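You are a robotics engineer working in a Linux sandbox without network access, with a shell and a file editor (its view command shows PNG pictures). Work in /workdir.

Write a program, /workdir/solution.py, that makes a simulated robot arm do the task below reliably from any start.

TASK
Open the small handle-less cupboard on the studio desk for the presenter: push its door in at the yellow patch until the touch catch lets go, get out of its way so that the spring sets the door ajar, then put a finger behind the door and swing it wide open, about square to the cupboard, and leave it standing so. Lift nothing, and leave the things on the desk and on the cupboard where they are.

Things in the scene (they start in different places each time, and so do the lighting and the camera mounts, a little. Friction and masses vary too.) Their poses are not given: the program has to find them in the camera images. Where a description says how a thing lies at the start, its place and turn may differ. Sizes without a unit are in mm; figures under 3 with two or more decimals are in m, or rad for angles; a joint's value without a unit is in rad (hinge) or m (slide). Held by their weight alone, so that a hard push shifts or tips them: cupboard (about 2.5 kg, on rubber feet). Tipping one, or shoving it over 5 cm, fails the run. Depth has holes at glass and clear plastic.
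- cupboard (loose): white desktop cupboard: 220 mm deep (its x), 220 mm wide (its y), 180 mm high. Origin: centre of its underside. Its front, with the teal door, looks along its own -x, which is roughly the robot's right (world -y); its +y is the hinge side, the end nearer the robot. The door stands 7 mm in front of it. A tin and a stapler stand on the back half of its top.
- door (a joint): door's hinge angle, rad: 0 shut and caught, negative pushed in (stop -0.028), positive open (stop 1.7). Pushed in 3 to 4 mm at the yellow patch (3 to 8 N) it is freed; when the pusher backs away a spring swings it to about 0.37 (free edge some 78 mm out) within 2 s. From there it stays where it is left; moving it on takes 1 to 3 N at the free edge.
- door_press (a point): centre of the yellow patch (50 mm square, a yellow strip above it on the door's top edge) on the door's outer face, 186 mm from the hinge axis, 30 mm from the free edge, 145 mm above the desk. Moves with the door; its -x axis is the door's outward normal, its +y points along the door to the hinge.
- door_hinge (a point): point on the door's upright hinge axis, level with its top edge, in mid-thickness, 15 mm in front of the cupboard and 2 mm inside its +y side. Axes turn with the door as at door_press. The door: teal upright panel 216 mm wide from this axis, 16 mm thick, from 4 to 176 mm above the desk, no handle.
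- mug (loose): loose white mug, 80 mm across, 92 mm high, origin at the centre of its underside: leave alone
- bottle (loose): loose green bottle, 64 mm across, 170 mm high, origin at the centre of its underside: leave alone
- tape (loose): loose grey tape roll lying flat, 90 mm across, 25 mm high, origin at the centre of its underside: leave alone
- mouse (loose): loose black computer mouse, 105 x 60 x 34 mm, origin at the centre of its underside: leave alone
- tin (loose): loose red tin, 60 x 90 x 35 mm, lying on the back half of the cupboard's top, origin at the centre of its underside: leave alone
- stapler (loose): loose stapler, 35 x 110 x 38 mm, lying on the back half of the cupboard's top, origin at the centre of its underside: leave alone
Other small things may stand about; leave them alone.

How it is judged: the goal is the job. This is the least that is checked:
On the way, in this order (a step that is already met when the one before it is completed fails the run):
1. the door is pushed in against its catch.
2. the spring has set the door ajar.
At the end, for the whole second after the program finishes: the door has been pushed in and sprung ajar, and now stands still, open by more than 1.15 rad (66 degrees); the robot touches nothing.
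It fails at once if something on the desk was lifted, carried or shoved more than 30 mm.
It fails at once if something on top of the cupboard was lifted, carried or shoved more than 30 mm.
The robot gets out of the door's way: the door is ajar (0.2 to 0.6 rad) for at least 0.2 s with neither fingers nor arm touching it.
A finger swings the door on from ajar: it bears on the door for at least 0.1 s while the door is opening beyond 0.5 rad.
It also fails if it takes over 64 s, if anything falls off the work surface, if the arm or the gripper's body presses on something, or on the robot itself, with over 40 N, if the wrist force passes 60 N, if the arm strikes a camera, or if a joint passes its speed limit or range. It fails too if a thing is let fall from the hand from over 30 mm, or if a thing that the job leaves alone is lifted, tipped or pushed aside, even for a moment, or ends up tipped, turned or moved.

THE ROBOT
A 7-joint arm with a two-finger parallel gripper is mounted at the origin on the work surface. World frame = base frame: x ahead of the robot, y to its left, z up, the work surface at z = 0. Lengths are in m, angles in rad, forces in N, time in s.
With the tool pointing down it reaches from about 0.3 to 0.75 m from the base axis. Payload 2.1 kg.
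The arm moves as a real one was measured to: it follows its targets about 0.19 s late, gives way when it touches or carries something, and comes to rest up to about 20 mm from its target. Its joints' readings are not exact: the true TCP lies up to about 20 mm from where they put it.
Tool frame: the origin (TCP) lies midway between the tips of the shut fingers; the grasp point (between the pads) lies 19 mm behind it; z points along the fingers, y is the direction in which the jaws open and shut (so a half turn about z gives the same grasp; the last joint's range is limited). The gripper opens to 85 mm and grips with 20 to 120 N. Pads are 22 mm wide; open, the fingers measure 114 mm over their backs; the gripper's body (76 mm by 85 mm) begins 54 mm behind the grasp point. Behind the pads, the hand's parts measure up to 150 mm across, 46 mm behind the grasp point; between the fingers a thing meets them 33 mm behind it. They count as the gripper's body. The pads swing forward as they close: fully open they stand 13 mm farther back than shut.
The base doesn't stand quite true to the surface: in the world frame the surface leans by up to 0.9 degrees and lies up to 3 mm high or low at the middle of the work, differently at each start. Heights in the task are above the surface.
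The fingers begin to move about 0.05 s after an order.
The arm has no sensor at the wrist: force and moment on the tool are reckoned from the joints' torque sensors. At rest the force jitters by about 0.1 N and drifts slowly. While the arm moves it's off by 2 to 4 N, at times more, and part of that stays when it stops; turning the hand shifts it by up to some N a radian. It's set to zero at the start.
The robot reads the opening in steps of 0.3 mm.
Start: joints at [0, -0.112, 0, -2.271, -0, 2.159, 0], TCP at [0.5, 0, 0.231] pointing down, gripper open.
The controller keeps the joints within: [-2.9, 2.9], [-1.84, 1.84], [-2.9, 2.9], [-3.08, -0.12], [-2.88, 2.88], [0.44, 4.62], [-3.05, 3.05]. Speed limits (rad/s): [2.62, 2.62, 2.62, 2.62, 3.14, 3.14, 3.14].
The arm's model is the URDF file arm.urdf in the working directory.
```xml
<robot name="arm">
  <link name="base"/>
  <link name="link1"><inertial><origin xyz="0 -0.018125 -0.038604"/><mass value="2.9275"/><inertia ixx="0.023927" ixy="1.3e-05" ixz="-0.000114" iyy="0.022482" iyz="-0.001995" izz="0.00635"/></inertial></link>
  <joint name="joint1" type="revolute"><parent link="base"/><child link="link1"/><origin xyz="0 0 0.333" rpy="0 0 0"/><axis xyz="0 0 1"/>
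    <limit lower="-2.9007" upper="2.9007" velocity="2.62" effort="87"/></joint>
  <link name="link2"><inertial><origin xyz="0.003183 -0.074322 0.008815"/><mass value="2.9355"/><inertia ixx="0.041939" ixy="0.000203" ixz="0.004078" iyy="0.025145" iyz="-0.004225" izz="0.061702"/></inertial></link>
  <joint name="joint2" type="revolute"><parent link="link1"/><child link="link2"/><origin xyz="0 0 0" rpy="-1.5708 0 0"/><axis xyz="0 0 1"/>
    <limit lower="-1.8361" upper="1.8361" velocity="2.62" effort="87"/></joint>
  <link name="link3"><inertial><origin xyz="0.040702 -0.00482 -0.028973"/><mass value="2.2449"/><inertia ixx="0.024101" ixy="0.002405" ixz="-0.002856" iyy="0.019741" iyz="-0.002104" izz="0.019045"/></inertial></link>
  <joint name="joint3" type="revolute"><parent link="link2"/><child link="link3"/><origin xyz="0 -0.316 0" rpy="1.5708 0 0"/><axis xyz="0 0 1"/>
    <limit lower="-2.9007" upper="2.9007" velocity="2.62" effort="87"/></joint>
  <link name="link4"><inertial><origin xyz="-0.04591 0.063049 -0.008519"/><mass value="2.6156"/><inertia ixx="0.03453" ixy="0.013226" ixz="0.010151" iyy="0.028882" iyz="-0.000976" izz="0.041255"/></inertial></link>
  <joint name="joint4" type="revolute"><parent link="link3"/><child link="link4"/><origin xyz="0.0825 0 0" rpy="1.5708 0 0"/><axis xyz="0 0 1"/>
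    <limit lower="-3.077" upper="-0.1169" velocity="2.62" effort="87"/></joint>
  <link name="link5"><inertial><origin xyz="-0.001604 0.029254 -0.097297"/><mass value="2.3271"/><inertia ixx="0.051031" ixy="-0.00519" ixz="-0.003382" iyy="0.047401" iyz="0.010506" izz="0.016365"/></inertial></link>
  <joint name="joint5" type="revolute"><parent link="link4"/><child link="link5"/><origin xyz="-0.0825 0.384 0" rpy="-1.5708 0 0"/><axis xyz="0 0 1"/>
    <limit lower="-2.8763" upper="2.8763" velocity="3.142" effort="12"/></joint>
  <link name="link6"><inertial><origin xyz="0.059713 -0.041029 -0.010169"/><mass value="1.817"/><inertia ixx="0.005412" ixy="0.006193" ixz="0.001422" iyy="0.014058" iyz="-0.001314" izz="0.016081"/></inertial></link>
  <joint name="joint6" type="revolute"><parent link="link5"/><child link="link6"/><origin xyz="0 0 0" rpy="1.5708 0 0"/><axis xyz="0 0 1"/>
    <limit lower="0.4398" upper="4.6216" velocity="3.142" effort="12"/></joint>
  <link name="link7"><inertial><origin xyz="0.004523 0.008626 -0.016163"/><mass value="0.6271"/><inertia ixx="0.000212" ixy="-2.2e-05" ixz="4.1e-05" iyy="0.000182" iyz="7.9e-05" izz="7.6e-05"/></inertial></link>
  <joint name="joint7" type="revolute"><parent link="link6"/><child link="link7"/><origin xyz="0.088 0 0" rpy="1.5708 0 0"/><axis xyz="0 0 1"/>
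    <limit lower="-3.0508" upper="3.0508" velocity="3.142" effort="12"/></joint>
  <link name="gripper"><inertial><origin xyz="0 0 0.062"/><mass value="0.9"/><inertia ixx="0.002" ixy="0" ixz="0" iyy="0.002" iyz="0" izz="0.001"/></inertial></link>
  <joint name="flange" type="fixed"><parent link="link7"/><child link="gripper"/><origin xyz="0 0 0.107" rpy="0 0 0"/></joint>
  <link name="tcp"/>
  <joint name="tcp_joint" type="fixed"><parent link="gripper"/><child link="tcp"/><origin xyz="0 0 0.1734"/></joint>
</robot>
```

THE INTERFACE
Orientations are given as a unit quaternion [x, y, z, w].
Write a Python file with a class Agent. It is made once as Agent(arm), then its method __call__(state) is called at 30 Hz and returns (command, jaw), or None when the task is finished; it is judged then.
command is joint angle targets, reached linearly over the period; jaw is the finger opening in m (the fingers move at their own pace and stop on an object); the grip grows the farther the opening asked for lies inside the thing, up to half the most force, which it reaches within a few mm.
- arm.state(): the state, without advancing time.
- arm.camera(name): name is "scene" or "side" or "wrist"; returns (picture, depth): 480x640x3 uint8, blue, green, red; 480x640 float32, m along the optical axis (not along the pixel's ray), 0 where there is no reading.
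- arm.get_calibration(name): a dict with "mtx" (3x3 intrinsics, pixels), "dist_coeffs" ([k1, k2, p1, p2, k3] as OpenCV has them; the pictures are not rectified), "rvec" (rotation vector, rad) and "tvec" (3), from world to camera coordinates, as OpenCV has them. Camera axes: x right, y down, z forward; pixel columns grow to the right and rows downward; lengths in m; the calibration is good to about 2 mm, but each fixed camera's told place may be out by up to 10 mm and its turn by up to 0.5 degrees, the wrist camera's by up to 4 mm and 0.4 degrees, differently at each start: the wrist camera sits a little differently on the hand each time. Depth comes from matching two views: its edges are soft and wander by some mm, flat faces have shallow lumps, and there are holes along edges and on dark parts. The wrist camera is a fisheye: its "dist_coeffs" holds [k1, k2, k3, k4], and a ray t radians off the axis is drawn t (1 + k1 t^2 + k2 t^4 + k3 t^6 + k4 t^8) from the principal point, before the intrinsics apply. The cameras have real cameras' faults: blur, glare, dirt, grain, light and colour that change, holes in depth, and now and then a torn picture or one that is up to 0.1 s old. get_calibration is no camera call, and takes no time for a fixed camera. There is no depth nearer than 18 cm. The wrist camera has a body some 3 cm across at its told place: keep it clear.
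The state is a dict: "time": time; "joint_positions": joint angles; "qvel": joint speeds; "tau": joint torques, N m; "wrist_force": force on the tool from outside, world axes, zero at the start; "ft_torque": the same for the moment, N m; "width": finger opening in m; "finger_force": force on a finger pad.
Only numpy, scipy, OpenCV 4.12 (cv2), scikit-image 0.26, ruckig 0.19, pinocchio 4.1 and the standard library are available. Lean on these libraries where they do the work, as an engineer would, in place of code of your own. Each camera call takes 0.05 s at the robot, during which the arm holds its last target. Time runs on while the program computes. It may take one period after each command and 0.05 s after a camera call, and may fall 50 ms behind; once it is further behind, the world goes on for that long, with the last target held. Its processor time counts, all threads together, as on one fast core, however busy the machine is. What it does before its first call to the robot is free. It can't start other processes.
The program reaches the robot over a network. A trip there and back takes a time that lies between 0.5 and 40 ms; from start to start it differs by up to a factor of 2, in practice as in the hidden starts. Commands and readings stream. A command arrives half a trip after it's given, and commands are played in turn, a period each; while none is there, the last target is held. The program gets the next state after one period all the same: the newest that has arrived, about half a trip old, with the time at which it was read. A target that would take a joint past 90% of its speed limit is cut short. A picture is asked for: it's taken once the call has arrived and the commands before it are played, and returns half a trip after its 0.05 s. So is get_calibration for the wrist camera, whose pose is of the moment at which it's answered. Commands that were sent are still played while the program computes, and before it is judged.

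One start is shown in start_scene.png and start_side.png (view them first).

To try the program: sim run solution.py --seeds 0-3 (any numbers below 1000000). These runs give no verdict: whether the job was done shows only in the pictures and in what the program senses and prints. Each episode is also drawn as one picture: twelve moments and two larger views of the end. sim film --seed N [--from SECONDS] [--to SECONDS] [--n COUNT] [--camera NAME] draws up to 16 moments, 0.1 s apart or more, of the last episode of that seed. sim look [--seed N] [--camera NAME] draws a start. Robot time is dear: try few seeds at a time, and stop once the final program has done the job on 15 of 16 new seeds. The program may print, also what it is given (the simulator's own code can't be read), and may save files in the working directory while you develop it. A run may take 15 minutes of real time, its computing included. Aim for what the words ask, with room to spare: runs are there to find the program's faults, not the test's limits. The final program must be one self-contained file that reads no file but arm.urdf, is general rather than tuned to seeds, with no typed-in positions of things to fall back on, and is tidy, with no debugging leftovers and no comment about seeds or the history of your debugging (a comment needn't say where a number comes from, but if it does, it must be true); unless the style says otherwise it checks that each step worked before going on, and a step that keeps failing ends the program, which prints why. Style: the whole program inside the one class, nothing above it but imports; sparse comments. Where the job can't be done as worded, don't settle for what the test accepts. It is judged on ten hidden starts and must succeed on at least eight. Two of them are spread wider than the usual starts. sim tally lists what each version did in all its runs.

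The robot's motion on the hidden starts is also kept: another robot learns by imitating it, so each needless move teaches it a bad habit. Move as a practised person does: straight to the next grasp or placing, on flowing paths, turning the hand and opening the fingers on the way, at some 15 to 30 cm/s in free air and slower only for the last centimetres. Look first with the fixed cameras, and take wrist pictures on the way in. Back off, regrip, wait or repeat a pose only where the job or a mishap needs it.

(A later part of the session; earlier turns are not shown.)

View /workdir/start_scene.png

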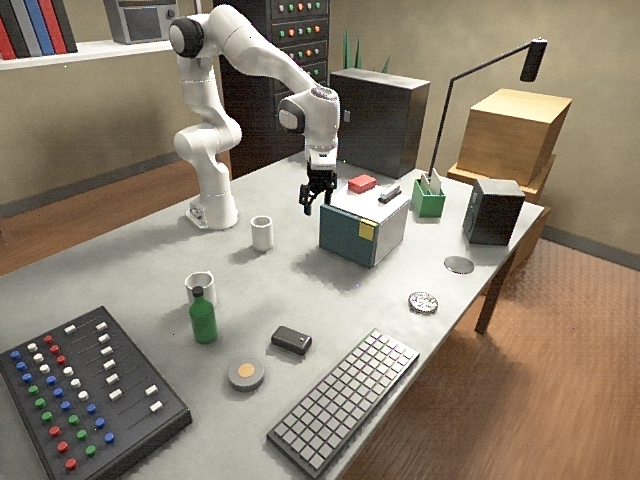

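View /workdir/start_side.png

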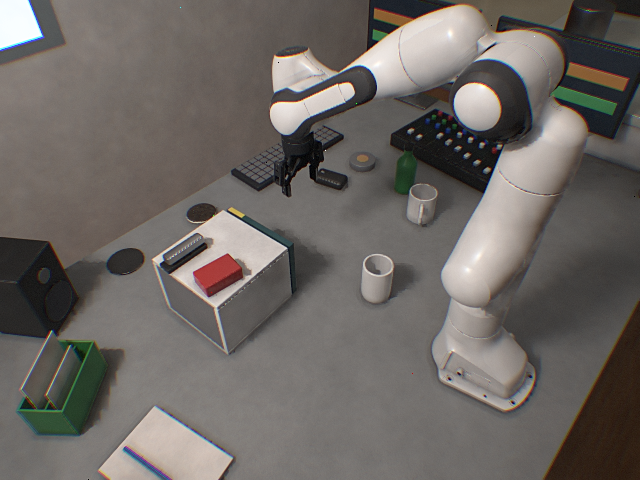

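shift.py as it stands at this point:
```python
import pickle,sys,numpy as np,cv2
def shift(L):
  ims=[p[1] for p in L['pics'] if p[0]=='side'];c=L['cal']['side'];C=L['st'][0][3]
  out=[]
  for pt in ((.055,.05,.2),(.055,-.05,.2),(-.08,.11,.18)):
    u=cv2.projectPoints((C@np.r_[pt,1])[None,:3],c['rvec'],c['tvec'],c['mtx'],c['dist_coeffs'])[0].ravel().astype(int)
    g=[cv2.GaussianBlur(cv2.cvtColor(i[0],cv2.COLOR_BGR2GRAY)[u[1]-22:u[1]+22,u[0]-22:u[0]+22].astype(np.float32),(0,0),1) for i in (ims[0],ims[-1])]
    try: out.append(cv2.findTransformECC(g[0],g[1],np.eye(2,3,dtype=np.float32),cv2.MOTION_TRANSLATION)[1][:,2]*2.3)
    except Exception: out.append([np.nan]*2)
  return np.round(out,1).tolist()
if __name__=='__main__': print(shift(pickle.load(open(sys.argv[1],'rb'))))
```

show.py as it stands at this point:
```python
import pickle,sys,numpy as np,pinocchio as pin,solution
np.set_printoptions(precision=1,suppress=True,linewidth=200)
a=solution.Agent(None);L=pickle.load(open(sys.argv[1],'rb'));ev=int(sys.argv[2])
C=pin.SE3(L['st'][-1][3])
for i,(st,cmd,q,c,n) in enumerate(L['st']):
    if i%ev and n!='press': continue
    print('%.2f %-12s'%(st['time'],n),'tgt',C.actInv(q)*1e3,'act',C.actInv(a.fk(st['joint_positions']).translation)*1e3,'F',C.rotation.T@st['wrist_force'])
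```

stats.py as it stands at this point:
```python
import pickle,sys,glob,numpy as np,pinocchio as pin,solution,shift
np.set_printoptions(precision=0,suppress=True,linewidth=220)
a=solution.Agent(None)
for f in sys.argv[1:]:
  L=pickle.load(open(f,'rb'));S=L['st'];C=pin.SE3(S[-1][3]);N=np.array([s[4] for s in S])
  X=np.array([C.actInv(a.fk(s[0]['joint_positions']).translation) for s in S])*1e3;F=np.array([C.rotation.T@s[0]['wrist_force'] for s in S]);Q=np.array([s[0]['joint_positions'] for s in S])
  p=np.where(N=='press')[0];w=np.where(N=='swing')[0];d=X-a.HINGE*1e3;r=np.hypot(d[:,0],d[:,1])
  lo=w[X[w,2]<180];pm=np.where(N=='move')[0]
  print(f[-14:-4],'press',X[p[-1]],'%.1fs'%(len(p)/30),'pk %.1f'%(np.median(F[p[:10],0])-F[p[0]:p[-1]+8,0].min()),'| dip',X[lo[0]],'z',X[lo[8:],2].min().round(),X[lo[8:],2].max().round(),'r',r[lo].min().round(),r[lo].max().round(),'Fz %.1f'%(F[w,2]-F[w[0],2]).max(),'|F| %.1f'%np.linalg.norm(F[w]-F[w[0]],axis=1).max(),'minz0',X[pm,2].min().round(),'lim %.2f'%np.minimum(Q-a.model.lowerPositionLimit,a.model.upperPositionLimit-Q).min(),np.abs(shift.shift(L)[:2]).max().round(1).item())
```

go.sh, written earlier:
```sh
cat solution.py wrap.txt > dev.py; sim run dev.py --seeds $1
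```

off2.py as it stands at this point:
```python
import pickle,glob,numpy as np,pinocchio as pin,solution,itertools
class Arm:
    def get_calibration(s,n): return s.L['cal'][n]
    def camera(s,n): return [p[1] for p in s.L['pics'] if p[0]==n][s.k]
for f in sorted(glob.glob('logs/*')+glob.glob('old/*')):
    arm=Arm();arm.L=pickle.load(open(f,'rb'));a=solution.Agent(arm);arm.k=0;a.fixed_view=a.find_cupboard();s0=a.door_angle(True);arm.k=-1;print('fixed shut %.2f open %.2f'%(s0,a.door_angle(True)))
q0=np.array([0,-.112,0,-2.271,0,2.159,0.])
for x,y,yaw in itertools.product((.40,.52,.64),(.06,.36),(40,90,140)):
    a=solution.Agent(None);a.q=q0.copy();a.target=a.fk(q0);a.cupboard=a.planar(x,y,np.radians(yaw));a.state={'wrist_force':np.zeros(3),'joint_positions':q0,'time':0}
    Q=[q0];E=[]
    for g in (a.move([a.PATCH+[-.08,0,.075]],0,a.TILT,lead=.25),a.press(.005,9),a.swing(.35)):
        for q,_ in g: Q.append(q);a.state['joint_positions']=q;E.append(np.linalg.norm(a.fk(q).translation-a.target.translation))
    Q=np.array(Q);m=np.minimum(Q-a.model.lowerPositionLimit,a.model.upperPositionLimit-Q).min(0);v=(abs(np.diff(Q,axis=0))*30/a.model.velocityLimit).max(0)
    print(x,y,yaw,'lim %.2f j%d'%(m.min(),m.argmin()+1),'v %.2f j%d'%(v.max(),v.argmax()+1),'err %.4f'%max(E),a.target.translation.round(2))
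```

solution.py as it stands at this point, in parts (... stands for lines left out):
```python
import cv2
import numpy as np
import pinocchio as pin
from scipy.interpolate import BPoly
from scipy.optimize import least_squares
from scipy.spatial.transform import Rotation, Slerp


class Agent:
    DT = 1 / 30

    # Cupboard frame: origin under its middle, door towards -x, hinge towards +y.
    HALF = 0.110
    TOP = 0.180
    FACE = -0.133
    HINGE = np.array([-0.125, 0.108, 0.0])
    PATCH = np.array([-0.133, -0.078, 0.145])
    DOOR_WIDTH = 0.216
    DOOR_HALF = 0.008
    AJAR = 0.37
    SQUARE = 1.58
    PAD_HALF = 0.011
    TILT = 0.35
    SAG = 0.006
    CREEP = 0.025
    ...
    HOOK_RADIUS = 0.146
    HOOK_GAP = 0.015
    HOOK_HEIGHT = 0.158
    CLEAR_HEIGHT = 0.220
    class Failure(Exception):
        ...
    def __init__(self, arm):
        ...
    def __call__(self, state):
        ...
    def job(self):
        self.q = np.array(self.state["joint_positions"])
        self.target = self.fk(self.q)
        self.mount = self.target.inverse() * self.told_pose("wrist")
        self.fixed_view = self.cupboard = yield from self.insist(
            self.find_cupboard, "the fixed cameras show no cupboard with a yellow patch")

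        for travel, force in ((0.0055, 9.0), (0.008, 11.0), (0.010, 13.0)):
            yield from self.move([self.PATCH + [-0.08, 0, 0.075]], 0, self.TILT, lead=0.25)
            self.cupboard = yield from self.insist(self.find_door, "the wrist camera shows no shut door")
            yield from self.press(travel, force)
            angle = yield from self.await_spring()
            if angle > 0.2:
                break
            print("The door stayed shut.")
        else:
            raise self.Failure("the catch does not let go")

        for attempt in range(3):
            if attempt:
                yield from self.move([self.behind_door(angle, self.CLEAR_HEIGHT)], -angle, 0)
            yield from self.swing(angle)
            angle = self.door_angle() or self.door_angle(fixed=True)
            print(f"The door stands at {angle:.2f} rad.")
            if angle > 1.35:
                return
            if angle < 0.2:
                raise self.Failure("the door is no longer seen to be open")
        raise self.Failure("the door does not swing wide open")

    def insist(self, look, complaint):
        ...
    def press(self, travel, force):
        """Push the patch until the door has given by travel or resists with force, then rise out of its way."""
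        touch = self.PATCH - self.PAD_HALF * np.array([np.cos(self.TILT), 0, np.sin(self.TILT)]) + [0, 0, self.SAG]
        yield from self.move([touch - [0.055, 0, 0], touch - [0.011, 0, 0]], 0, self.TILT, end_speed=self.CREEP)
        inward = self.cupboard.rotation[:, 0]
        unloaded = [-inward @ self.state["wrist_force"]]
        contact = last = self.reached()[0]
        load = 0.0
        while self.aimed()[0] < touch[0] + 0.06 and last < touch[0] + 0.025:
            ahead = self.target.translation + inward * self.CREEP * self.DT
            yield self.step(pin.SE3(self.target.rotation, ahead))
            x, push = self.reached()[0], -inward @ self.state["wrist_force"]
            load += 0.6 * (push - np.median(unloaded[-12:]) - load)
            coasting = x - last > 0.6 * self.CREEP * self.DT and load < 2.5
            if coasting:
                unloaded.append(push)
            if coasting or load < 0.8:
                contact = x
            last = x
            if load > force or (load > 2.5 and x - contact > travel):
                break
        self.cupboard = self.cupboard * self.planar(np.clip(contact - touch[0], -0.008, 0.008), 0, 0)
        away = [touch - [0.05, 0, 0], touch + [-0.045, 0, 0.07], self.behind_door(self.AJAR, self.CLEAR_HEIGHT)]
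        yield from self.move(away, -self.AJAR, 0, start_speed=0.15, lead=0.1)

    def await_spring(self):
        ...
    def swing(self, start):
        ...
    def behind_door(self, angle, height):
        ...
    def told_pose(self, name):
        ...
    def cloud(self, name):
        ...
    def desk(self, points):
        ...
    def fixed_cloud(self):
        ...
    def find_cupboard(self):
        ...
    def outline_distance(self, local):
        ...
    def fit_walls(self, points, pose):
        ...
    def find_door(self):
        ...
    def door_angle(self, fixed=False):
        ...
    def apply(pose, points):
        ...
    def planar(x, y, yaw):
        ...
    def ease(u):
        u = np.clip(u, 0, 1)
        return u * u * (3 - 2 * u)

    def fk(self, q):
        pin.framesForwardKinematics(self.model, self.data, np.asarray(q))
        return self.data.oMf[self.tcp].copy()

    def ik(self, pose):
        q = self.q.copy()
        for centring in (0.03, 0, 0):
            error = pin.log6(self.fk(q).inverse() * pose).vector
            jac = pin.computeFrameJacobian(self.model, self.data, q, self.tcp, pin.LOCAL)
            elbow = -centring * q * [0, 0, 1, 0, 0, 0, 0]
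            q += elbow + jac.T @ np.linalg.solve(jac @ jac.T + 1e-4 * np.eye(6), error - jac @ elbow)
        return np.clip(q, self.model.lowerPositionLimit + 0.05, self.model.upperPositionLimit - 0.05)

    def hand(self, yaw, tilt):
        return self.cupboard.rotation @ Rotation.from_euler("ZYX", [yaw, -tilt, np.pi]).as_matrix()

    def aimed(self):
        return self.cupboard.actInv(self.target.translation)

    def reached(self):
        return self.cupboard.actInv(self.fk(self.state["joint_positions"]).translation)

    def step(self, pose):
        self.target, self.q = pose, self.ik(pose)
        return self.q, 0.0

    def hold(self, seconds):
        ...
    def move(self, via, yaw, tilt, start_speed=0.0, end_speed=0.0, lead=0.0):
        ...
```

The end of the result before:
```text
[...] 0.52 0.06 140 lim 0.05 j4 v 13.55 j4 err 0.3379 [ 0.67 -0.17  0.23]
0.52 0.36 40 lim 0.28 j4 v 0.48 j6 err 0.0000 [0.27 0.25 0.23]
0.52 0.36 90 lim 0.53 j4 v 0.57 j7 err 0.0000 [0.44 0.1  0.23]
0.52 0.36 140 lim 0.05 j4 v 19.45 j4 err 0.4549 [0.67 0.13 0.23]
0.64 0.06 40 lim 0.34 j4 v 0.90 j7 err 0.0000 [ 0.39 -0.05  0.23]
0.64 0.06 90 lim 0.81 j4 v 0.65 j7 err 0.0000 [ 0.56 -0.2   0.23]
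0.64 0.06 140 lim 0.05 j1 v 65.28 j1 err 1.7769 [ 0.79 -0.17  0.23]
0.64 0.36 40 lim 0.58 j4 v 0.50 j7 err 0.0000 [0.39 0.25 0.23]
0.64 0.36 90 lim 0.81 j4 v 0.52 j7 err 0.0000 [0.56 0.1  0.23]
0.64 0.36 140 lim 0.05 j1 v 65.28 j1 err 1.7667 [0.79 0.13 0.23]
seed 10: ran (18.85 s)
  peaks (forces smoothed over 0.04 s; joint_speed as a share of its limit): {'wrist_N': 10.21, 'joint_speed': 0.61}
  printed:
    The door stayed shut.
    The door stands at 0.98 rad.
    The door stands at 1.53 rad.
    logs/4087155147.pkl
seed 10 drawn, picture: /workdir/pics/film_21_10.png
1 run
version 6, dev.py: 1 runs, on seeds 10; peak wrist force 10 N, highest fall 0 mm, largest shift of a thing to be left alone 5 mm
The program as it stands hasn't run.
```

```bash
cd /workdir; python shift.py logs/*; python show.py logs/* 3 | awk 'NR%2==0' | cut -c1-120 | sed -n '20,200p'
```

View /workdir/pics/film_21_10.png

```text
[[-0.5, 2.4000000953674316], [-1.2000000476837158, 3.700000047683716], [-1.7000000476837158, 0.800000011920929]]
3.36 press        tgt [-146.2  -76.4  150. ] act [-153.5  -77.8  141.5] F [-1.3 -0.4 -0.1]
3.42 press        tgt [-144.5  -76.4  150. ] act [-153.   -77.5  142.5] F [-1.5 -0.5  0.7]
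3.49 press        tgt [-142.8  -76.4  150. ] act [-152.2  -77.2  143. ] F [-1.5 -0.8 -0.4]
3.56 press        tgt [-141.2  -76.4  150. ] act [-150.9  -77.   143.3] F [-1.5 -1.2 -1.5]
3.62 press        tgt [-139.5  -76.4  150. ] act [-149.2  -77.   143.3] F [-1.6 -1.2 -0.2]
3.69 press        tgt [-137.9  -76.4  150. ] act [-147.3  -77.1  143.1] F [-2.4 -1.4  0.3]
3.76 press        tgt [-136.2  -76.4  150. ] act [-145.3  -77.2  142.9] F [-2.6 -1.1  0.5]
3.86 press/move   tgt [-147.   -76.3  151.1] act [-142.9  -77.5  142.7] F [-4.7  0.5  0.6]
4.06 press/move   tgt [-177.8  -72.3  182.1] act [-145.8  -76.8  143.2] F [-0.3 -0.8 -1.2]
4.26 press/move   tgt [-164.3  -54.9  216. ] act [-172.7  -72.4  157.2] F [-3.6  0.7 -3.1]
4.46 press/move   tgt [-148.6  -41.2  222.4] act [-178.2  -68.4  198.8] F [-4.4  0.2  0.8]
4.66 press/move   tgt [-145.6  -38.6  222.7] act [-148.6  -56.1  222.8] F [-1.1 -0.   0.7]
4.94 await_spring/hold tgt [-145.6  -38.6  222.7] act [-138.7  -41.6  220.2] F [-1.1 -0.  -0.3]
5.22 await_spring/hold tgt [-145.6  -38.6  222.7] act [-142.7  -39.4  218.2] F [-1.6  0.6 -0.1]
5.58 await_spring/hold tgt [-145.6  -38.6  222.7] act [-142.7  -39.5  218.2] F [-1.4  0.5 -0.1]
5.86 await_spring/hold tgt [-145.6  -38.6  222.7] act [-142.7  -39.5  218.2] F [-1.4  0.7 -0. ]
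6.22 await_spring/hold tgt [-145.6  -38.6  222.7] act [-142.7  -39.5  218.2] F [-1.3  0.7 -0.1]
6.51 await_spring/hold tgt [-145.6  -38.6  222.7] act [-142.7  -39.5  218.2] F [-1.3  0.7 -0.2]
6.87 await_spring/hold tgt [-145.6  -38.6  222.7] act [-142.7  -39.5  218.2] F [-1.3  0.8 -0.1]
7.31 move         tgt [-155.9  -44.3  222.8] act [-142.7  -39.5  218.2] F [-1.4  0.6 -0.1]
7.51 move         tgt [-187.   -61.6  222.9] act [-143.9  -40.1  218.5] F [ 0.9  1.4 -0.1]
7.71 move         tgt [-208.4  -73.4  223. ] act [-168.3  -44.1  223.9] F [-1.4  0.1 -0.3]
7.91 move         tgt [-212.7  -75.9  223. ] act [-210.1  -55.   222.8] F [-2.8  0.6  0.4]
8.18 press/move   tgt [-206.6  -76.7  193. ] act [-216.7  -70.5  212.4] F [-1.6 -1.5  0.7]
8.38 press/move   tgt [-183.5  -77.8  155. ] act [-210.   -71.5  202.3] F [-2.4 -0.5  1.1]
8.58 press/move   tgt [-162.2  -78.   147.3] act [-193.6  -74.4  163.9] F [-2.5 -0.8  0.2]
8.72 press        tgt [-158.   -78.   147.2] act [-174.9  -75.6  143.1] F [-1.3 -0.6 -2.4]
8.78 press        tgt [-156.4  -78.   147.2] act [-167.   -76.1  138.7] F [-1.2  1.4 -2.4]
8.85 press        tgt [-154.7  -78.   147.2] act [-161.8  -77.1  137.1] F [-0.5  0.6 -1.2]
8.92 press        tgt [-153.   -78.   147.2] act [-159.1  -78.1  137. ] F [-1.8  0.1 -0.5]
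8.98 press        tgt [-151.4  -78.   147.2] act [-158.   -78.6  137.6] F [-2.4 -0.3  0.1]
9.05 press        tgt [-149.7  -78.   147.2] act [-157.7  -78.7  138.4] F [-3.  -0.5  0. ]
9.12 press        tgt [-148.   -78.   147.2] act [-157.4  -78.5  139.2] F [-3.7  0.1 -0.3]
9.18 press        tgt [-146.4  -78.   147.2] act [-156.8  -78.3  139.7] F [-3.6  0.4 -0.8]
9.25 press        tgt [-144.7  -78.   147.2] act [-155.7  -78.1  140. ] F [-3.2  0.3 -1.1]
9.32 press        tgt [-143.   -78.   147.2] act [-154.2  -78.   140. ] F [-3.  -0.  -2.3]
9.38 press        tgt [-141.4  -78.   147.2] act [-152.4  -78.   140. ] F [-3.  -0.6 -2.4]
9.45 press        tgt [-139.7  -78.   147.2] act [-150.5  -78.1  139.8] F [-1.8 -0.5 -1.2]
9.52 press        tgt [-138.   -78.   147.2] act [-148.7  -78.1  139.7] F [-1.9 -0.2 -2.1]
9.58 press        tgt [-136.4  -78.   147.2] act [-146.8  -78.2  139.6] F [-1.6 -0.4 -2.1]
9.65 press        tgt [-134.7  -78.   147.2] act [-145.1  -78.2  139.5] F [-0.9 -0.  -1.8]
9.72 press        tgt [-133.   -78.   147.2] act [-143.3  -78.3  139.5] F [-2.4  0.  -0. ]
9.78 press        tgt [-131.4  -78.   147.2] act [-142.8  -78.4  139.5] F [-3.9  0.7 -0.2]
9.85 press        tgt [-129.7  -78.   147.2] act [-142.9  -78.3  139.6] F [-2.9  0.1 -0.4]
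9.92 press        tgt [-128.   -78.   147.2] act [-142.7  -78.4  139.6] F [-4.   0.9  0. ]
9.98 press        tgt [-126.4  -78.   147.2] act [-142.4  -78.4  139.6] F [-4.3  0.5  0.1]
10.05 press        tgt [-124.7  -78.   147.2] act [-141.9  -78.5  139.7] F [-4.9  1.3  0. ]
10.12 press        tgt [-123.   -78.   147.2] act [-141.5  -78.5  139.7] F [-5.3  1.2 -0. ]
10.18 press        tgt [-121.4  -78.   147.2] act [-140.9  -78.5  139.8] F [-5.7  0.9 -0.5]
10.25 press        tgt [-119.7  -78.   147.2] act [-140.2  -78.6  139.8] F [-6.5  0.2 -0.6]
10.32 press        tgt [-118.   -78.   147.2] act [-139.2  -78.6  139.9] F [-6.3  0.1 -0.3]
10.38 press        tgt [-116.4  -78.   147.2] act [-138.3  -78.7  139.9] F [-6.2  0.4 -0.2]
10.45 press        tgt [-114.7  -78.   147.2] act [-137.4  -78.7  140. ] F [-6.8  0.4 -1. ]
10.52 press        tgt [-113.   -78.   147.2] act [-136.7  -78.9  140. ] F [-9.   1.4 -0.8]
10.58 press        tgt [-111.4  -78.   147.2] act [-136.8  -78.8  140.1] F [-8.2  0.2 -1.2]
10.65 press        tgt [-109.7  -78.   147.2] act [-136.6  -78.8  140.1] F [-9.8  1.1 -0.8]
10.72 press        tgt [-108.   -78.   147.2] act [-136.6  -78.8  140.1] F [-10.2   0.7  -0.9]
10.78 press        tgt [-106.4  -78.   147.2] act [-136.5  -78.9  140.2] F [-11.6   0.8   0. ]
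10.85 press        tgt [-104.7  -78.   147.2] act [-136.4  -78.9  140.2] F [-12.    1.    0.2]
10.92 press        tgt [-103.   -78.   147.2] act [-136.   -79.   140.2] F [-11.7   1.    0.4]
10.98 press/move   tgt [-107.7  -78.   147.3] act [-135.   -79.5  140.3] F [-11.5   0.2   0.9]
11.18 press/move   tgt [-151.6  -77.5  157.2] act [-131.6  -80.9  140.5] F [-7.4 -1.3 -0.9]
11.38 press/move   tgt [-175.   -69.3  194.7] act [-142.9  -78.6  143. ] F [-0.4 -0.2 -2.4]
11.58 press/move   tgt [-158.4  -51.3  216.9] act [-176.6  -75.   168.1] F [-4.3 -0.1 -1.6]
11.78 press/move   tgt [-147.5  -41.6  219.9] act [-170.1  -67.7  206.6] F [-2.8 -1.6 -0.2]
11.98 await_spring/hold tgt [-146.1  -40.4  220. ] act [-144.6  -52.6  220.5] F [-0.1 -1.1 -0.4]
12.27 swing        tgt [-144.4  -40.6  215.4] act [-141.3  -42.6  216.1] F [-3.2  0.5 -0.5]
12.47 swing        tgt [-139.4  -41.2  189. ] act [-142.4  -41.8  213.5] F [-2.9  0.2  0.9]
12.67 swing        tgt [-140.1  -41.1  162.6] act [-139.3  -40.   197.9] F [-1.9 -0.6  0.7]
12.87 swing        tgt [-155.   -38.9  158. ] act [-136.9  -38.3  168.9] F [-2.5  0.6 -0.1]
13.07 swing        tgt [-181.6  -30.8  158. ] act [-145.1  -36.   152.9] F [-0.1 -0.9 -1.2]
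13.27 swing        tgt [-209.7  -15.7  158. ] act [-169.7  -28.3  152. ] F [ 0.1  0.3 -1.9]
13.47 swing        tgt [-230.6    1.6  158. ] act [-200.8  -16.2  151.7] F [-1.  -0.2  1.6]
13.67 swing        tgt [-239.7   11.5  158. ] act [-226.6   -3.4  151.1] F [0.7 0.8 0.4]
13.87 swing/move   tgt [-232.7    4.   173.5] act [-239.3    7.4  150.9] F [-0.6  0.9 -0.6]
14.07 swing/move   tgt [-229.9    0.9  218.3] act [-238.9    5.8  156.5] F [-1.8  1.8 -1.4]
14.27 swing/move   tgt [-229.8    0.8  230. ] act [-232.2   -2.6  192.6] F [-0.6  1.3 -0.8]
14.47 swing/hold   tgt [-229.8    0.8  230. ] act [-230.    -3.8  225.2] F [-1.4  1.   0.3]
14.74 move         tgt [-228.8   -0.2  224.8] act [-229.7   -3.   227.9] F [-0.6  0.8 -0.5]
14.94 move         tgt [-227.9   -1.   220.3] act [-227.9   -3.4  225.7] F [-0.5  1.4 -0.3]
15.14 swing        tgt [-227.8   -1.1  215.4] act [-225.    -3.5  220.5] F [-1.7  0.8 -0.7]
15.34 swing        tgt [-227.8   -1.1  189. ] act [-224.7   -2.3  216.6] F [-1.6  0.5  0.4]
15.54 swing        tgt [-228.4   -0.6  162.6] act [-224.4   -0.2  199.7] F [-2.3  1.6  1.3]
15.74 swing        tgt [-238.7   10.3  158. ] act [-224.8    1.   168.9] F [-2.   0.9  0.3]
15.94 swing        tgt [-254.4   32.4  158. ] act [-232.6    7.9  152.4] F [-1.5  0.5  0.2]
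16.14 swing        tgt [-266.9   59.7  158. ] act [-248.4   21.5  150.4] F [ 1.8 -0.7 -0.4]
16.34 swing        tgt [-272.7   82.6  158. ] act [-263.1   45.   150. ] F [ 2.1 -0.7 -0.9]
16.54 swing        tgt [-273.9   90.5  158. ] act [-271.5   69.3  150. ] F [ 0.3  0.2 -1.6]
16.74 swing/move   tgt [-271.7   77.4  190.2] act [-274.1   82.5  150.4] F [-0.  -0.2 -1.9]
16.94 swing/move   tgt [-271.4   75.8  226.1] act [-273.6   77.   165.5] F [-0.4  0.6 -1.5]
17.14 swing/hold   tgt [-271.4   75.7  230. ] act [-271.5   70.3  207.4] F [-0.3  0.8  0.5]
```

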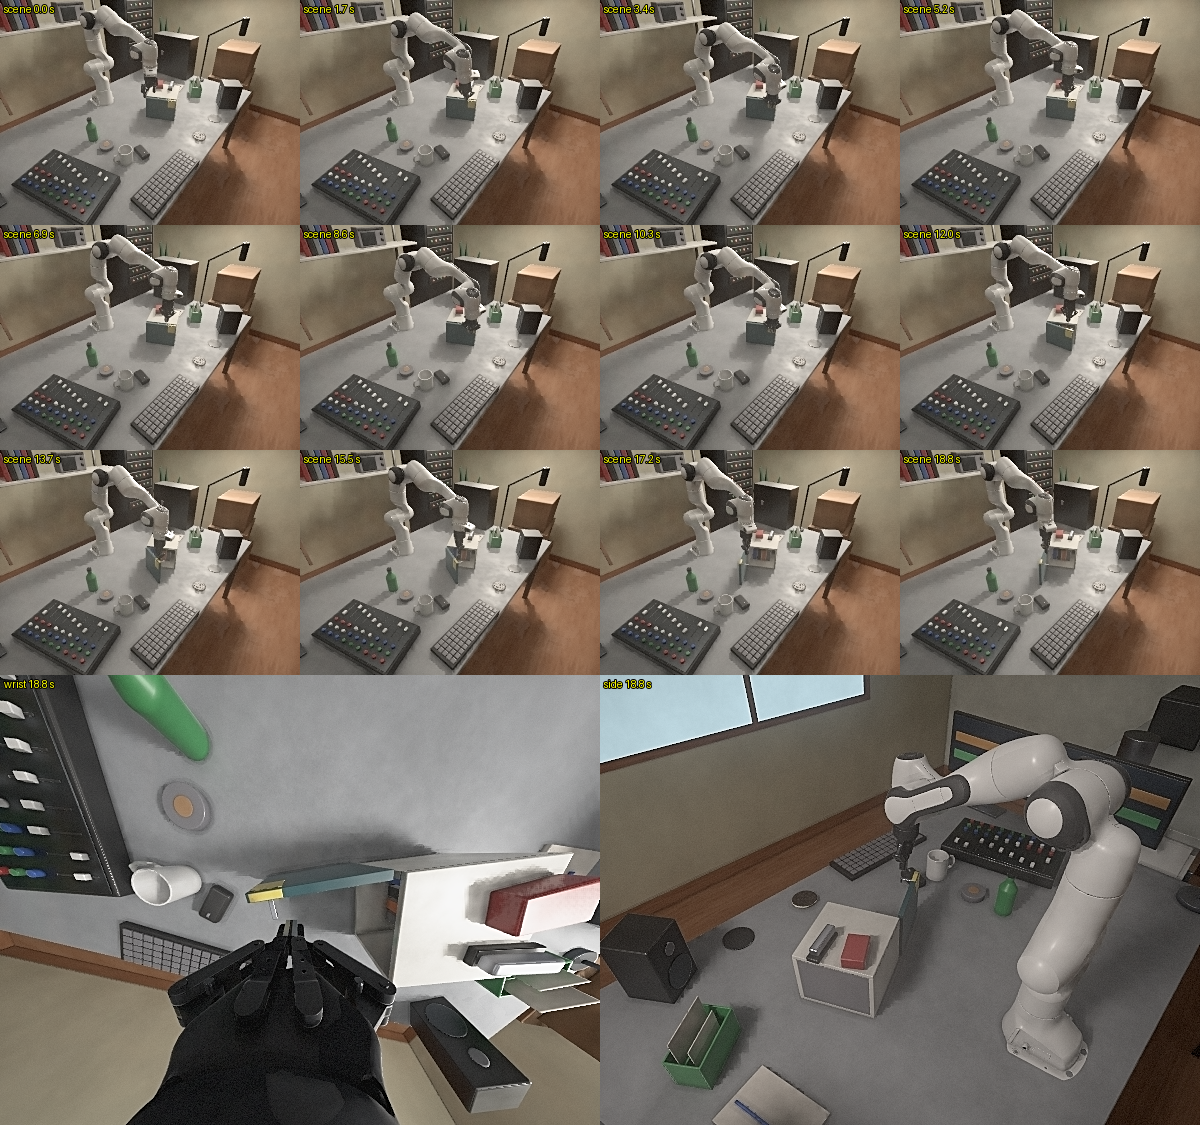

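```bash
cd /workdir; cat > pr.py <<'E'
import pickle,sys,numpy as np,pinocchio as pin,solution
np.set_printoptions(precision=1,suppress=True,linewidth=250)
a=solution.Agent(None)
for f in sys.argv[1:]:
  S=pickle.load(open(f,'rb'))['st'];N=np.array([s[4] for s in S]);p=np.where(N=='press')[0];C=pin.SE3(S[p[-1]][3]);e=p[-1]+1
  X=np.array([C.actInv(a.fk(s[0]['joint_positions']).translation)[0] for s in S])*1e3;F=-np.array([(C.rotation.T@s[0]['wrist_force'])[0] for s in S])
  print('x',X[e-25:e+7]-X[e]);print('F',F[e-25:e+7]-np.median(F[e-42:e-28]))
E
python pr.py old/* logs/*
```

```text
x [-9.5 -8.6 -7.7 -6.9 -6.1 -5.6 -5.4 -5.4 -5.4 -5.3 -5.2 -5.  -4.8 -4.7 -4.5 -4.3 -3.9 -3.5 -3.1 -2.6 -2.1 -1.6 -1.1 -0.7 -0.3  0.  -0.1 -0.  -0.  -0.  -0.2 -0.4]
F [ 0.2 -0.4 -0.6 -0.7  0.6  1.1  1.3  1.3  1.9  2.1  2.2  2.9  3.4  3.7  4.3  4.2  4.7  4.7  5.   4.9  5.5  5.3  6.5  6.6  6.7  9.   7.8  8.7  9.1  8.8  6.4  3.6]
x [-9.3 -8.4 -7.4 -6.4 -5.6 -5.1 -4.9 -4.9 -5.  -4.8 -4.7 -4.6 -4.4 -4.2 -4.  -3.8 -3.6 -3.4 -3.  -2.7 -2.3 -1.8 -1.3 -0.9 -0.4  0.   0.4  0.8  1.   0.8  0.5  0.2]
F [-0.1  0.7  0.4 -0.4  1.3  2.2  2.5  1.7  1.7  2.4  2.5  2.3  2.7  3.7  3.5  3.8  4.1  4.6  4.6  4.7  5.2  5.3  4.6  4.8  5.4  5.5  5.6  5.9  7.4  5.3  2.2  0.1]
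x [-5.8 -5.8 -5.9 -5.9 -5.8 -5.7 -5.7 -5.7 -5.6 -5.5 -5.2 -4.8 -4.5 -4.3 -4.2 -3.9 -3.7 -3.3 -2.9 -2.4 -2.  -1.6 -1.1 -0.7 -0.4  0.   0.3  0.5  0.5  0.3  0.  -0.3]
F [1.8 1.6 0.8 0.8 1.7 2.  2.4 2.6 2.8 2.2 2.2 2.8 3.  3.6 3.9 4.3 4.4 4.2 4.5 5.1 5.1 5.1 5.1 5.5 5.6 5.8 6.7 8.  7.3 6.2 4.2 2. ]
x [-8.5 -7.5 -6.5 -5.5 -5.1 -5.  -5.1 -5.1 -5.  -4.9 -4.9 -4.8 -4.6 -4.3 -4.1 -3.9 -3.7 -3.4 -3.1 -2.7 -2.2 -1.8 -1.3 -0.9 -0.4  0.   0.4  0.7  0.7  0.5  0.2 -0.2]
F [ 0.4 -0.2  0.2  2.   2.8  2.6  2.1  2.6  3.3  3.7  3.8  4.   3.5  4.8  4.9  4.9  5.3  5.4  5.5  5.6  5.8  5.9  6.2  5.9  6.7  6.6  6.5  8.2  8.4  5.2  2.8  1.4]
x [-8.3 -7.4 -6.5 -5.8 -5.6 -5.6 -5.6 -5.6 -5.4 -5.3 -5.2 -4.9 -4.7 -4.5 -4.3 -4.1 -3.8 -3.5 -3.  -2.6 -2.1 -1.6 -1.2 -0.8 -0.4  0.   0.4  0.5  0.4  0.4  0.1 -0.3]
F [-0.4 -0.5 -0.4  1.3  1.1  1.   0.4  0.6  1.4  1.4  1.2  1.5  2.5  2.7  2.7  3.2  3.4  3.3  3.5  3.5  4.   4.2  5.2  5.3  5.2  5.6  6.1  7.4  6.3  6.9  4.   1.1]
x [-8.1 -7.3 -6.4 -5.8 -5.5 -5.5 -5.6 -5.5 -5.4 -5.3 -5.1 -4.9 -4.7 -4.5 -4.3 -4.  -3.8 -3.5 -3.1 -2.7 -2.2 -1.7 -1.3 -0.8 -0.4  0.   0.4  0.6  0.5  0.4  0.2 -0.1]
F [ 0.2 -0.3 -0.8  1.9  2.1  1.9  1.3  1.5  2.1  2.1  2.   2.1  3.2  3.5  3.5  3.9  4.   4.5  4.4  4.6  4.8  4.7  5.   5.7  6.1  6.7  7.5  8.8  8.3  7.6  6.1  3.3]
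x [-8.2 -7.3 -6.5 -5.8 -5.6 -5.6 -5.6 -5.5 -5.5 -5.5 -5.3 -5.1 -4.8 -4.6 -4.3 -4.1 -3.7 -3.4 -3.  -2.5 -2.1 -1.6 -1.1 -0.7 -0.3  0.   0.   0.   0.1  0.  -0.  -0.2]
F [ 0.   0.2 -0.1  2.2  2.4  2.2  2.6  2.7  2.8  3.   2.9  3.1  3.8  3.3  4.   4.5  3.9  4.2  4.4  4.7  4.9  4.9  5.5  5.7  6.1  7.2  7.8  7.6  8.5  8.5  7.2  5.5]
x [-9.2 -8.2 -7.3 -6.4 -5.5 -5.  -4.8 -4.8 -4.8 -4.8 -4.6 -4.5 -4.4 -4.3 -4.1 -4.  -3.7 -3.4 -3.  -2.5 -2.1 -1.6 -1.2 -0.7 -0.4  0.   0.4  0.7  0.8  0.6  0.4  0.1]
F [0.  0.5 1.  0.4 2.6 3.7 3.9 3.5 3.8 4.  4.1 4.4 5.7 5.6 6.  5.8 5.9 5.3 6.  6.  5.5 5.6 5.6 5.8 6.6 6.9 7.3 8.9 9.6 8.2 6.2 3.5]
x [-9.  -8.1 -7.2 -6.3 -5.6 -5.4 -5.4 -5.4 -5.4 -5.3 -5.3 -5.2 -4.9 -4.7 -4.5 -4.3 -4.  -3.6 -3.2 -2.8 -2.3 -1.8 -1.3 -0.8 -0.4  0.   0.3  0.3  0.3  0.2  0.1 -0.1]
F [-0.9 -0.9 -0.4  0.4  2.7  2.9  3.4  3.5  3.6  3.6  3.7  3.8  4.   4.3  4.8  5.3  5.6  6.   6.1  6.5  6.7  6.8  6.9  6.9  6.   5.7  7.   6.4  6.7  6.2  5.   3. ]
x [-5.7 -5.5 -5.6 -5.6 -5.4 -5.4 -5.4 -5.4 -5.3 -5.2 -5.  -4.6 -4.4 -4.2 -4.  -3.8 -3.6 -3.3 -2.9 -2.4 -2.  -1.6 -1.1 -0.7 -0.4  0.   0.4  0.6  0.6  0.4  0.2 -0.2]
F [1.6 1.8 1.  0.9 1.8 1.9 1.7 1.8 2.6 2.9 2.5 2.7 3.6 3.5 3.5 3.4 3.6 3.9 4.5 4.6 4.4 4.8 5.1 5.8 5.8 5.3 5.4 7.5 6.8 4.9 2.5 0.5]
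x [-6.2 -5.9 -5.6 -5.2 -4.7 -4.2 -3.7 -3.3 -2.8 -2.4 -2.  -1.7 -1.7 -1.8 -1.7 -1.6 -1.6 -1.6 -1.5 -1.5 -1.4 -1.4 -1.3 -1.  -0.6  0.   0.7  1.4  2.3  3.   3.5  3.4]
F [2.5 2.5 2.6 3.2 2.8 3.1 3.  2.9 3.2 3.5 3.9 5.8 5.4 4.9 5.4 6.5 6.6 6.9 7.4 8.3 8.6 8.8 8.2 8.4 8.6 8.2 8.2 8.  7.9 7.  5.7 4.2]
```

```bash
cd /workdir; python - <<'E'
s=open('solution.py').read()
a=s.index('        contact = last = self.reached()[0]');b=s.index('        self.cupboard = self.cupboard * self.planar(np.clip')
s=s[:a]+'''        contact = x = self.reached()[0]
        load, pace = 0.0, 1.0
        while self.aimed()[0] < touch[0] + 0.06 and x < touch[0] + 0.025:
            ahead = self.target.translation + inward * self.CREEP * self.DT
            yield self.step(pin.SE3(self.target.rotation, ahead))
            x, push = self.reached()[0], -inward @ self.state["wrist_force"]
            load += 0.6 * (push - np.median(unloaded[-12:]) - load)
            pace += 0.6 * ((self.reached(self.DT)[0] - x) / (self.CREEP * self.DT) - pace)
            # The force reading drifts, so it is zeroed for as long as the hand keeps pace with its target.
            coasting = pace > 0.6 and load < min(5 * pace - 0.5, 4.5)
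            if coasting:
                unloaded.append(push)
            if coasting or load < 0.8:
                contact = x
            bottomed = pace < 0.15 and x - contact > 0.7 * travel
            if load > force or (load > 2.5 and (bottomed or x - contact > travel)):
                break
'''+s[b:]
s=s.replace('''    def reached(self):
        return self.cupboard.actInv(self.fk(self.state["joint_positions"]).translation)''','''    def reached(self, later=0.0):
        q = self.state["joint_positions"] + later * np.asarray(self.state["qvel"])
        return self.cupboard.actInv(self.fk(q).translation)''')
s=s.replace("((0.0055, 9.0), (0.008, 11.0), (0.010, 13.0))","((0.0049, 9.0), (0.0065, 10.0), (0.008, 12.0))")
a=s.index('    def ik(');b=s.index('    def hand(')
s=s[:a]+'''    def ik(self, pose):
        stride = 0.75 * self.model.velocityLimit * self.DT
        low = np.maximum(self.q - stride, self.model.lowerPositionLimit + 0.06)
        high = np.minimum(self.q + stride, self.model.upperPositionLimit - 0.06)
        high[3] = min(high[3], self.STRAIGHTEST_ELBOW)
        q = self.q
        for centring in (0.03, 0, 0):
            error = pin.log6(self.fk(q).inverse() * pose).vector
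            jac = pin.computeFrameJacobian(self.model, self.data, q, self.tcp, pin.LOCAL)
            drift = -centring * q * [0, 0, 1, 0, 0, 0, 0]
            change = drift + jac.T @ np.linalg.solve(jac @ jac.T + 1e-3 * np.eye(6), error - jac @ drift)
            q = np.clip(q + change, low, high)
        if np.linalg.norm(self.fk(q).translation - pose.translation) > 0.04:
            raise self.Failure("the door is out of the arm's reach")
        return q

'''+s[b:]
s=s.replace("    DT = 1 / 30\n","    DT = 1 / 30\n    STRAIGHTEST_ELBOW = -0.6\n")
open('solution.py','w').write(s)
E
cat > off3.py <<'E'
import pickle,glob,numpy as np,pinocchio as pin,solution,itertools
for f in sorted(glob.glob('old/*')+glob.glob('logs/*')):
    S=pickle.load(open(f,'rb'))['st'];N=np.array([s[4] for s in S]);p=np.where(N=='press')[0];p=p[np.r_[0,np.where(np.diff(p)>1)[0]+1][-1]:]
    a=solution.Agent(None);a.cupboard=pin.SE3(S[p[0]][3]);a.move=lambda *x,**k:iter(());a.state=S[p[0]][0];a.q=S[p[0]][1];a.target=pin.SE3(a.fk(a.q).rotation,S[p[0]][2])
    g=a.press(.0049,9);i=p[0];c0=a.cupboard
    for _ in g: i+=1;a.state=S[i][0]
    print('stop',i-p[-1]-1,'shift',(c0.inverse()*a.cupboard).translation[0].round(4),'travel',(a.reached()[0]+.1433).round(4))
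q0=np.array([0,-.112,0,-2.271,0,2.159,0.])
for r,b,rel in itertools.product((.48,.58,.68),(3,40),(35,70,105)):
    a=solution.Agent(None);a.q=q0.copy();a.target=a.fk(q0);a.cupboard=a.planar(r*np.cos(np.radians(b)),r*np.sin(np.radians(b)),np.radians(b+rel));a.state={'wrist_force':np.zeros(3),'joint_positions':q0,'time':0,'qvel':q0*0}
    Q=[q0];E=[]
    try:
      for g in (a.move([a.PATCH+[-.08,0,.075]],0,a.TILT,lead=.25),a.press(.005,9),a.swing(.35)):
        for q,_ in g: Q.append(q);a.state['joint_positions']=q;E.append(np.linalg.norm(a.fk(q).translation-a.target.translation))
    except a.Failure as e: print(e,len(Q))
    Q=np.array(Q);m=np.minimum(Q-a.model.lowerPositionLimit,a.model.upperPositionLimit-Q).min(0);v=(abs(np.diff(Q,axis=0))*30/a.model.velocityLimit).max(0)
    print(r,b,rel,'lim %.2f j%d'%(m.min(),m.argmin()+1),'v %.2f j%d'%(v.max(),v.argmax()+1),'err %.4f @%d/%d'%(max(E),np.argmax(E),len(E)),a.target.translation.round(2))
E
python off3.py
```

```text
stop -18 shift 0.0045 travel 0.005
stop -1 shift 0.0021 travel 0.0053
stop -1 shift 0.0019 travel 0.0051
stop -4 shift 0.0032 travel 0.0049
stop -1 shift 0.0066 travel 0.0051
stop -1 shift 0.0065 travel 0.0052
stop -2 shift 0.0056 travel 0.0049
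stop -2 shift 0.0032 travel 0.005
stop -1 shift 0.0039 travel 0.0051
stop -1 shift 0.0054 travel 0.0052
stop -2 shift 0.0045 travel 0.005
the door is out of the arm's reach 184
0.48 3 35 lim 0.06 j4 v 0.55 j7 err 0.0394 @182/183 [ 0.24 -0.09  0.16]
0.48 3 70 lim 0.33 j4 v 0.75 j7 err 0.0001 @22/217 [ 0.33 -0.2   0.23]
0.48 3 105 lim 0.72 j7 v 0.67 j7 err 0.0000 @40/233 [ 0.49 -0.25  0.23]
the door is out of the arm's reach 185
0.48 40 35 lim 0.06 j4 v 0.57 j7 err 0.0385 @183/184 [0.24 0.07 0.16]
0.48 40 70 lim 0.33 j4 v 0.56 j7 err 0.0000 @138/234 [0.39 0.04 0.23]
0.48 40 105 lim 0.76 j7 v 0.49 j7 err 0.0000 @57/250 [0.54 0.1  0.23]
0.58 3 35 lim 0.17 j4 v 0.73 j7 err 0.0000 @17/207 [ 0.33 -0.07  0.23]
0.58 3 70 lim 0.59 j4 v 0.75 j7 err 0.0001 @20/217 [ 0.43 -0.2   0.23]
0.58 3 105 lim 0.48 j4 v 0.71 j4 err 0.0151 @59/233 [ 0.59 -0.24  0.23]
0.58 40 35 lim 0.17 j4 v 0.61 j7 err 0.0000 @122/218 [0.3  0.14 0.23]
0.58 40 70 lim 0.59 j4 v 0.53 j7 err 0.0000 @137/234 [0.46 0.1  0.23]
0.58 40 105 lim 0.48 j4 v 0.72 j4 err 0.0145 @76/250 [0.62 0.16 0.23]
0.68 3 35 lim 0.46 j4 v 0.73 j7 err 0.0000 @111/207 [ 0.42 -0.07  0.23]
0.68 3 70 lim 0.81 j4 v 0.58 j7 err 0.0000 @38/228 [ 0.53 -0.19  0.23]
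the door is out of the arm's reach 40
0.68 3 105 lim 0.81 j4 v 0.75 j4 err 0.0228 @38/39 [ 0.75 -0.11  0.22]
0.68 40 35 lim 0.46 j4 v 0.56 j7 err 0.0000 @122/218 [0.38 0.2  0.23]
0.68 40 70 lim 0.81 j4 v 0.47 j7 err 0.0000 @46/236 [0.54 0.16 0.23]
the door is out of the arm's reach 55
0.68 40 105 lim 0.69 j4 v 0.75 j4 err 0.0316 @53/54 [0.7  0.31 0.22]
```

```bash
cd /workdir; python - <<'E'
s=open('solution.py').read()
s=s.replace('''        self.target, self.q = pose, self.ik(pose)
''','''        """Command a pose; at the inner and outer ends of its reach the hand leans to ease the elbow."""
        x, y, _ = pose.translation
        radius = np.hypot(x, y)
        lean = np.interp(radius, [0.24, 0.36, 0.66, 0.78], [-0.3, 0, 0, 0.3]) * np.array([y, -x, 0]) / radius
        self.target, self.q = pose, self.ik(pin.SE3(pin.exp3(lean) @ pose.rotation, pose.translation))
''')
open('solution.py','w').write(s)
E
python off3.py | tail -22; mv logs/* old; sh go.sh 11-14 | grep -v drawn; python stats.py logs/*; sim tally | tail -2
```

```text
stop -1 shift 0.0054 travel 0.0052
stop -2 shift 0.0045 travel 0.005
0.48 3 35 lim 0.17 j4 v 0.55 j7 err 0.0000 @53/217 [ 0.23 -0.08  0.23]
0.48 3 70 lim 0.33 j4 v 0.75 j7 err 0.0001 @22/217 [ 0.33 -0.2   0.23]
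0.48 3 105 lim 0.72 j7 v 0.67 j7 err 0.0000 @40/233 [ 0.49 -0.25  0.23]
0.48 40 35 lim 0.17 j4 v 0.57 j7 err 0.0000 @53/218 [0.23 0.07 0.23]
0.48 40 70 lim 0.33 j4 v 0.56 j7 err 0.0000 @138/234 [0.39 0.04 0.23]
0.48 40 105 lim 0.76 j7 v 0.49 j7 err 0.0000 @57/250 [0.54 0.1  0.23]
0.58 3 35 lim 0.26 j4 v 0.73 j7 err 0.0000 @17/207 [ 0.33 -0.07  0.23]
0.58 3 70 lim 0.59 j4 v 0.75 j7 err 0.0001 @20/217 [ 0.43 -0.2   0.23]
0.58 3 105 lim 0.75 j7 v 0.64 j7 err 0.0000 @29/233 [ 0.59 -0.24  0.23]
0.58 40 35 lim 0.26 j4 v 0.61 j7 err 0.0000 @122/218 [0.3  0.14 0.23]
0.58 40 70 lim 0.59 j4 v 0.53 j7 err 0.0000 @137/234 [0.46 0.1  0.23]
0.58 40 105 lim 0.79 j7 v 0.47 j7 err 0.0000 @80/250 [0.62 0.16 0.23]
0.68 3 35 lim 0.46 j4 v 0.73 j7 err 0.0000 @111/207 [ 0.42 -0.07  0.23]
0.68 3 70 lim 0.81 j4 v 0.58 j7 err 0.0000 @29/228 [ 0.53 -0.19  0.23]
the door is out of the arm's reach 60
0.68 3 105 lim 0.48 j4 v 0.75 j4 err 0.0387 @58/59 [ 0.81 -0.14  0.22]
0.68 40 35 lim 0.46 j4 v 0.56 j7 err 0.0000 @122/218 [0.38 0.2  0.23]
0.68 40 70 lim 0.81 j4 v 0.51 j7 err 0.0000 @140/236 [0.54 0.16 0.23]
the door is out of the arm's reach 77
0.68 40 105 lim 0.48 j4 v 0.63 j4 err 0.0262 @75/76 [0.74 0.37 0.22]
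seed 11: ran (8.97 s)
  peaks (forces smoothed over 0.04 s; joint_speed as a share of its limit): {'wrist_N': 10.01, 'joint_speed': 0.78}
  printed:
    The door stands at 1.46 rad.
    logs/4207968428.pkl
seed 12: ran (10.02 s)
  peaks (forces smoothed over 0.04 s; joint_speed as a share of its limit): {'wrist_N': 6.95, 'joint_speed': 0.54}
  printed:
    The door stands at 1.54 rad.
    logs/4209707118.pkl
seed 13: ran (9.94 s)
  peaks (forces smoothed over 0.04 s; joint_speed as a share of its limit): {'wrist_N': 6.33, 'joint_speed': 0.56}
  printed:
    The door stands at 1.52 rad.
    logs/4209877237.pkl
seed 14: ran (9.77 s)
  peaks (forces smoothed over 0.04 s; joint_speed as a share of its limit): {'wrist_N': 7.54, 'joint_speed': 0.63}
  printed:
    The door stands at 1.51 rad.
    logs/4209284006.pkl
4 run
4207968428 press [-139.  -69.  146.] 1.4s pk 10.5 | dip [-136.  -37.  178.] z 150.0 153.0 r 145.0 151.0 Fz 2.3 |F| 4.8 minz0 215.0 lim 0.23 3.5
4209284006 press [-139.  -79.  140.] 1.6s pk 9.4 | dip [-139.  -38.  177.] z 149.0 153.0 r 146.0 155.0 Fz 2.5 |F| 3.9 minz0 207.0 lim 0.63 0.2
4209707118 press [-139.  -80.  140.] 1.7s pk 5.8 | dip [-140.  -38.  180.] z 149.0 153.0 r 146.0 154.0 Fz 2.8 |F| 6.3 minz0 206.0 lim 0.65 0.6
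4209877237 press [-139.  -81.  139.] 1.7s pk 6.9 | dip [-143.  -38.  178.] z 147.0 152.0 r 146.0 160.0 Fz 1.0 |F| 4.4 minz0 207.0 lim 0.81 0.1
version 7, dev.py: 4 runs, on seeds 11-14; peak wrist force 10 N, highest fall 0 mm, largest shift of a thing to be left alone 0 mm
The program as it stands hasn't run.
```

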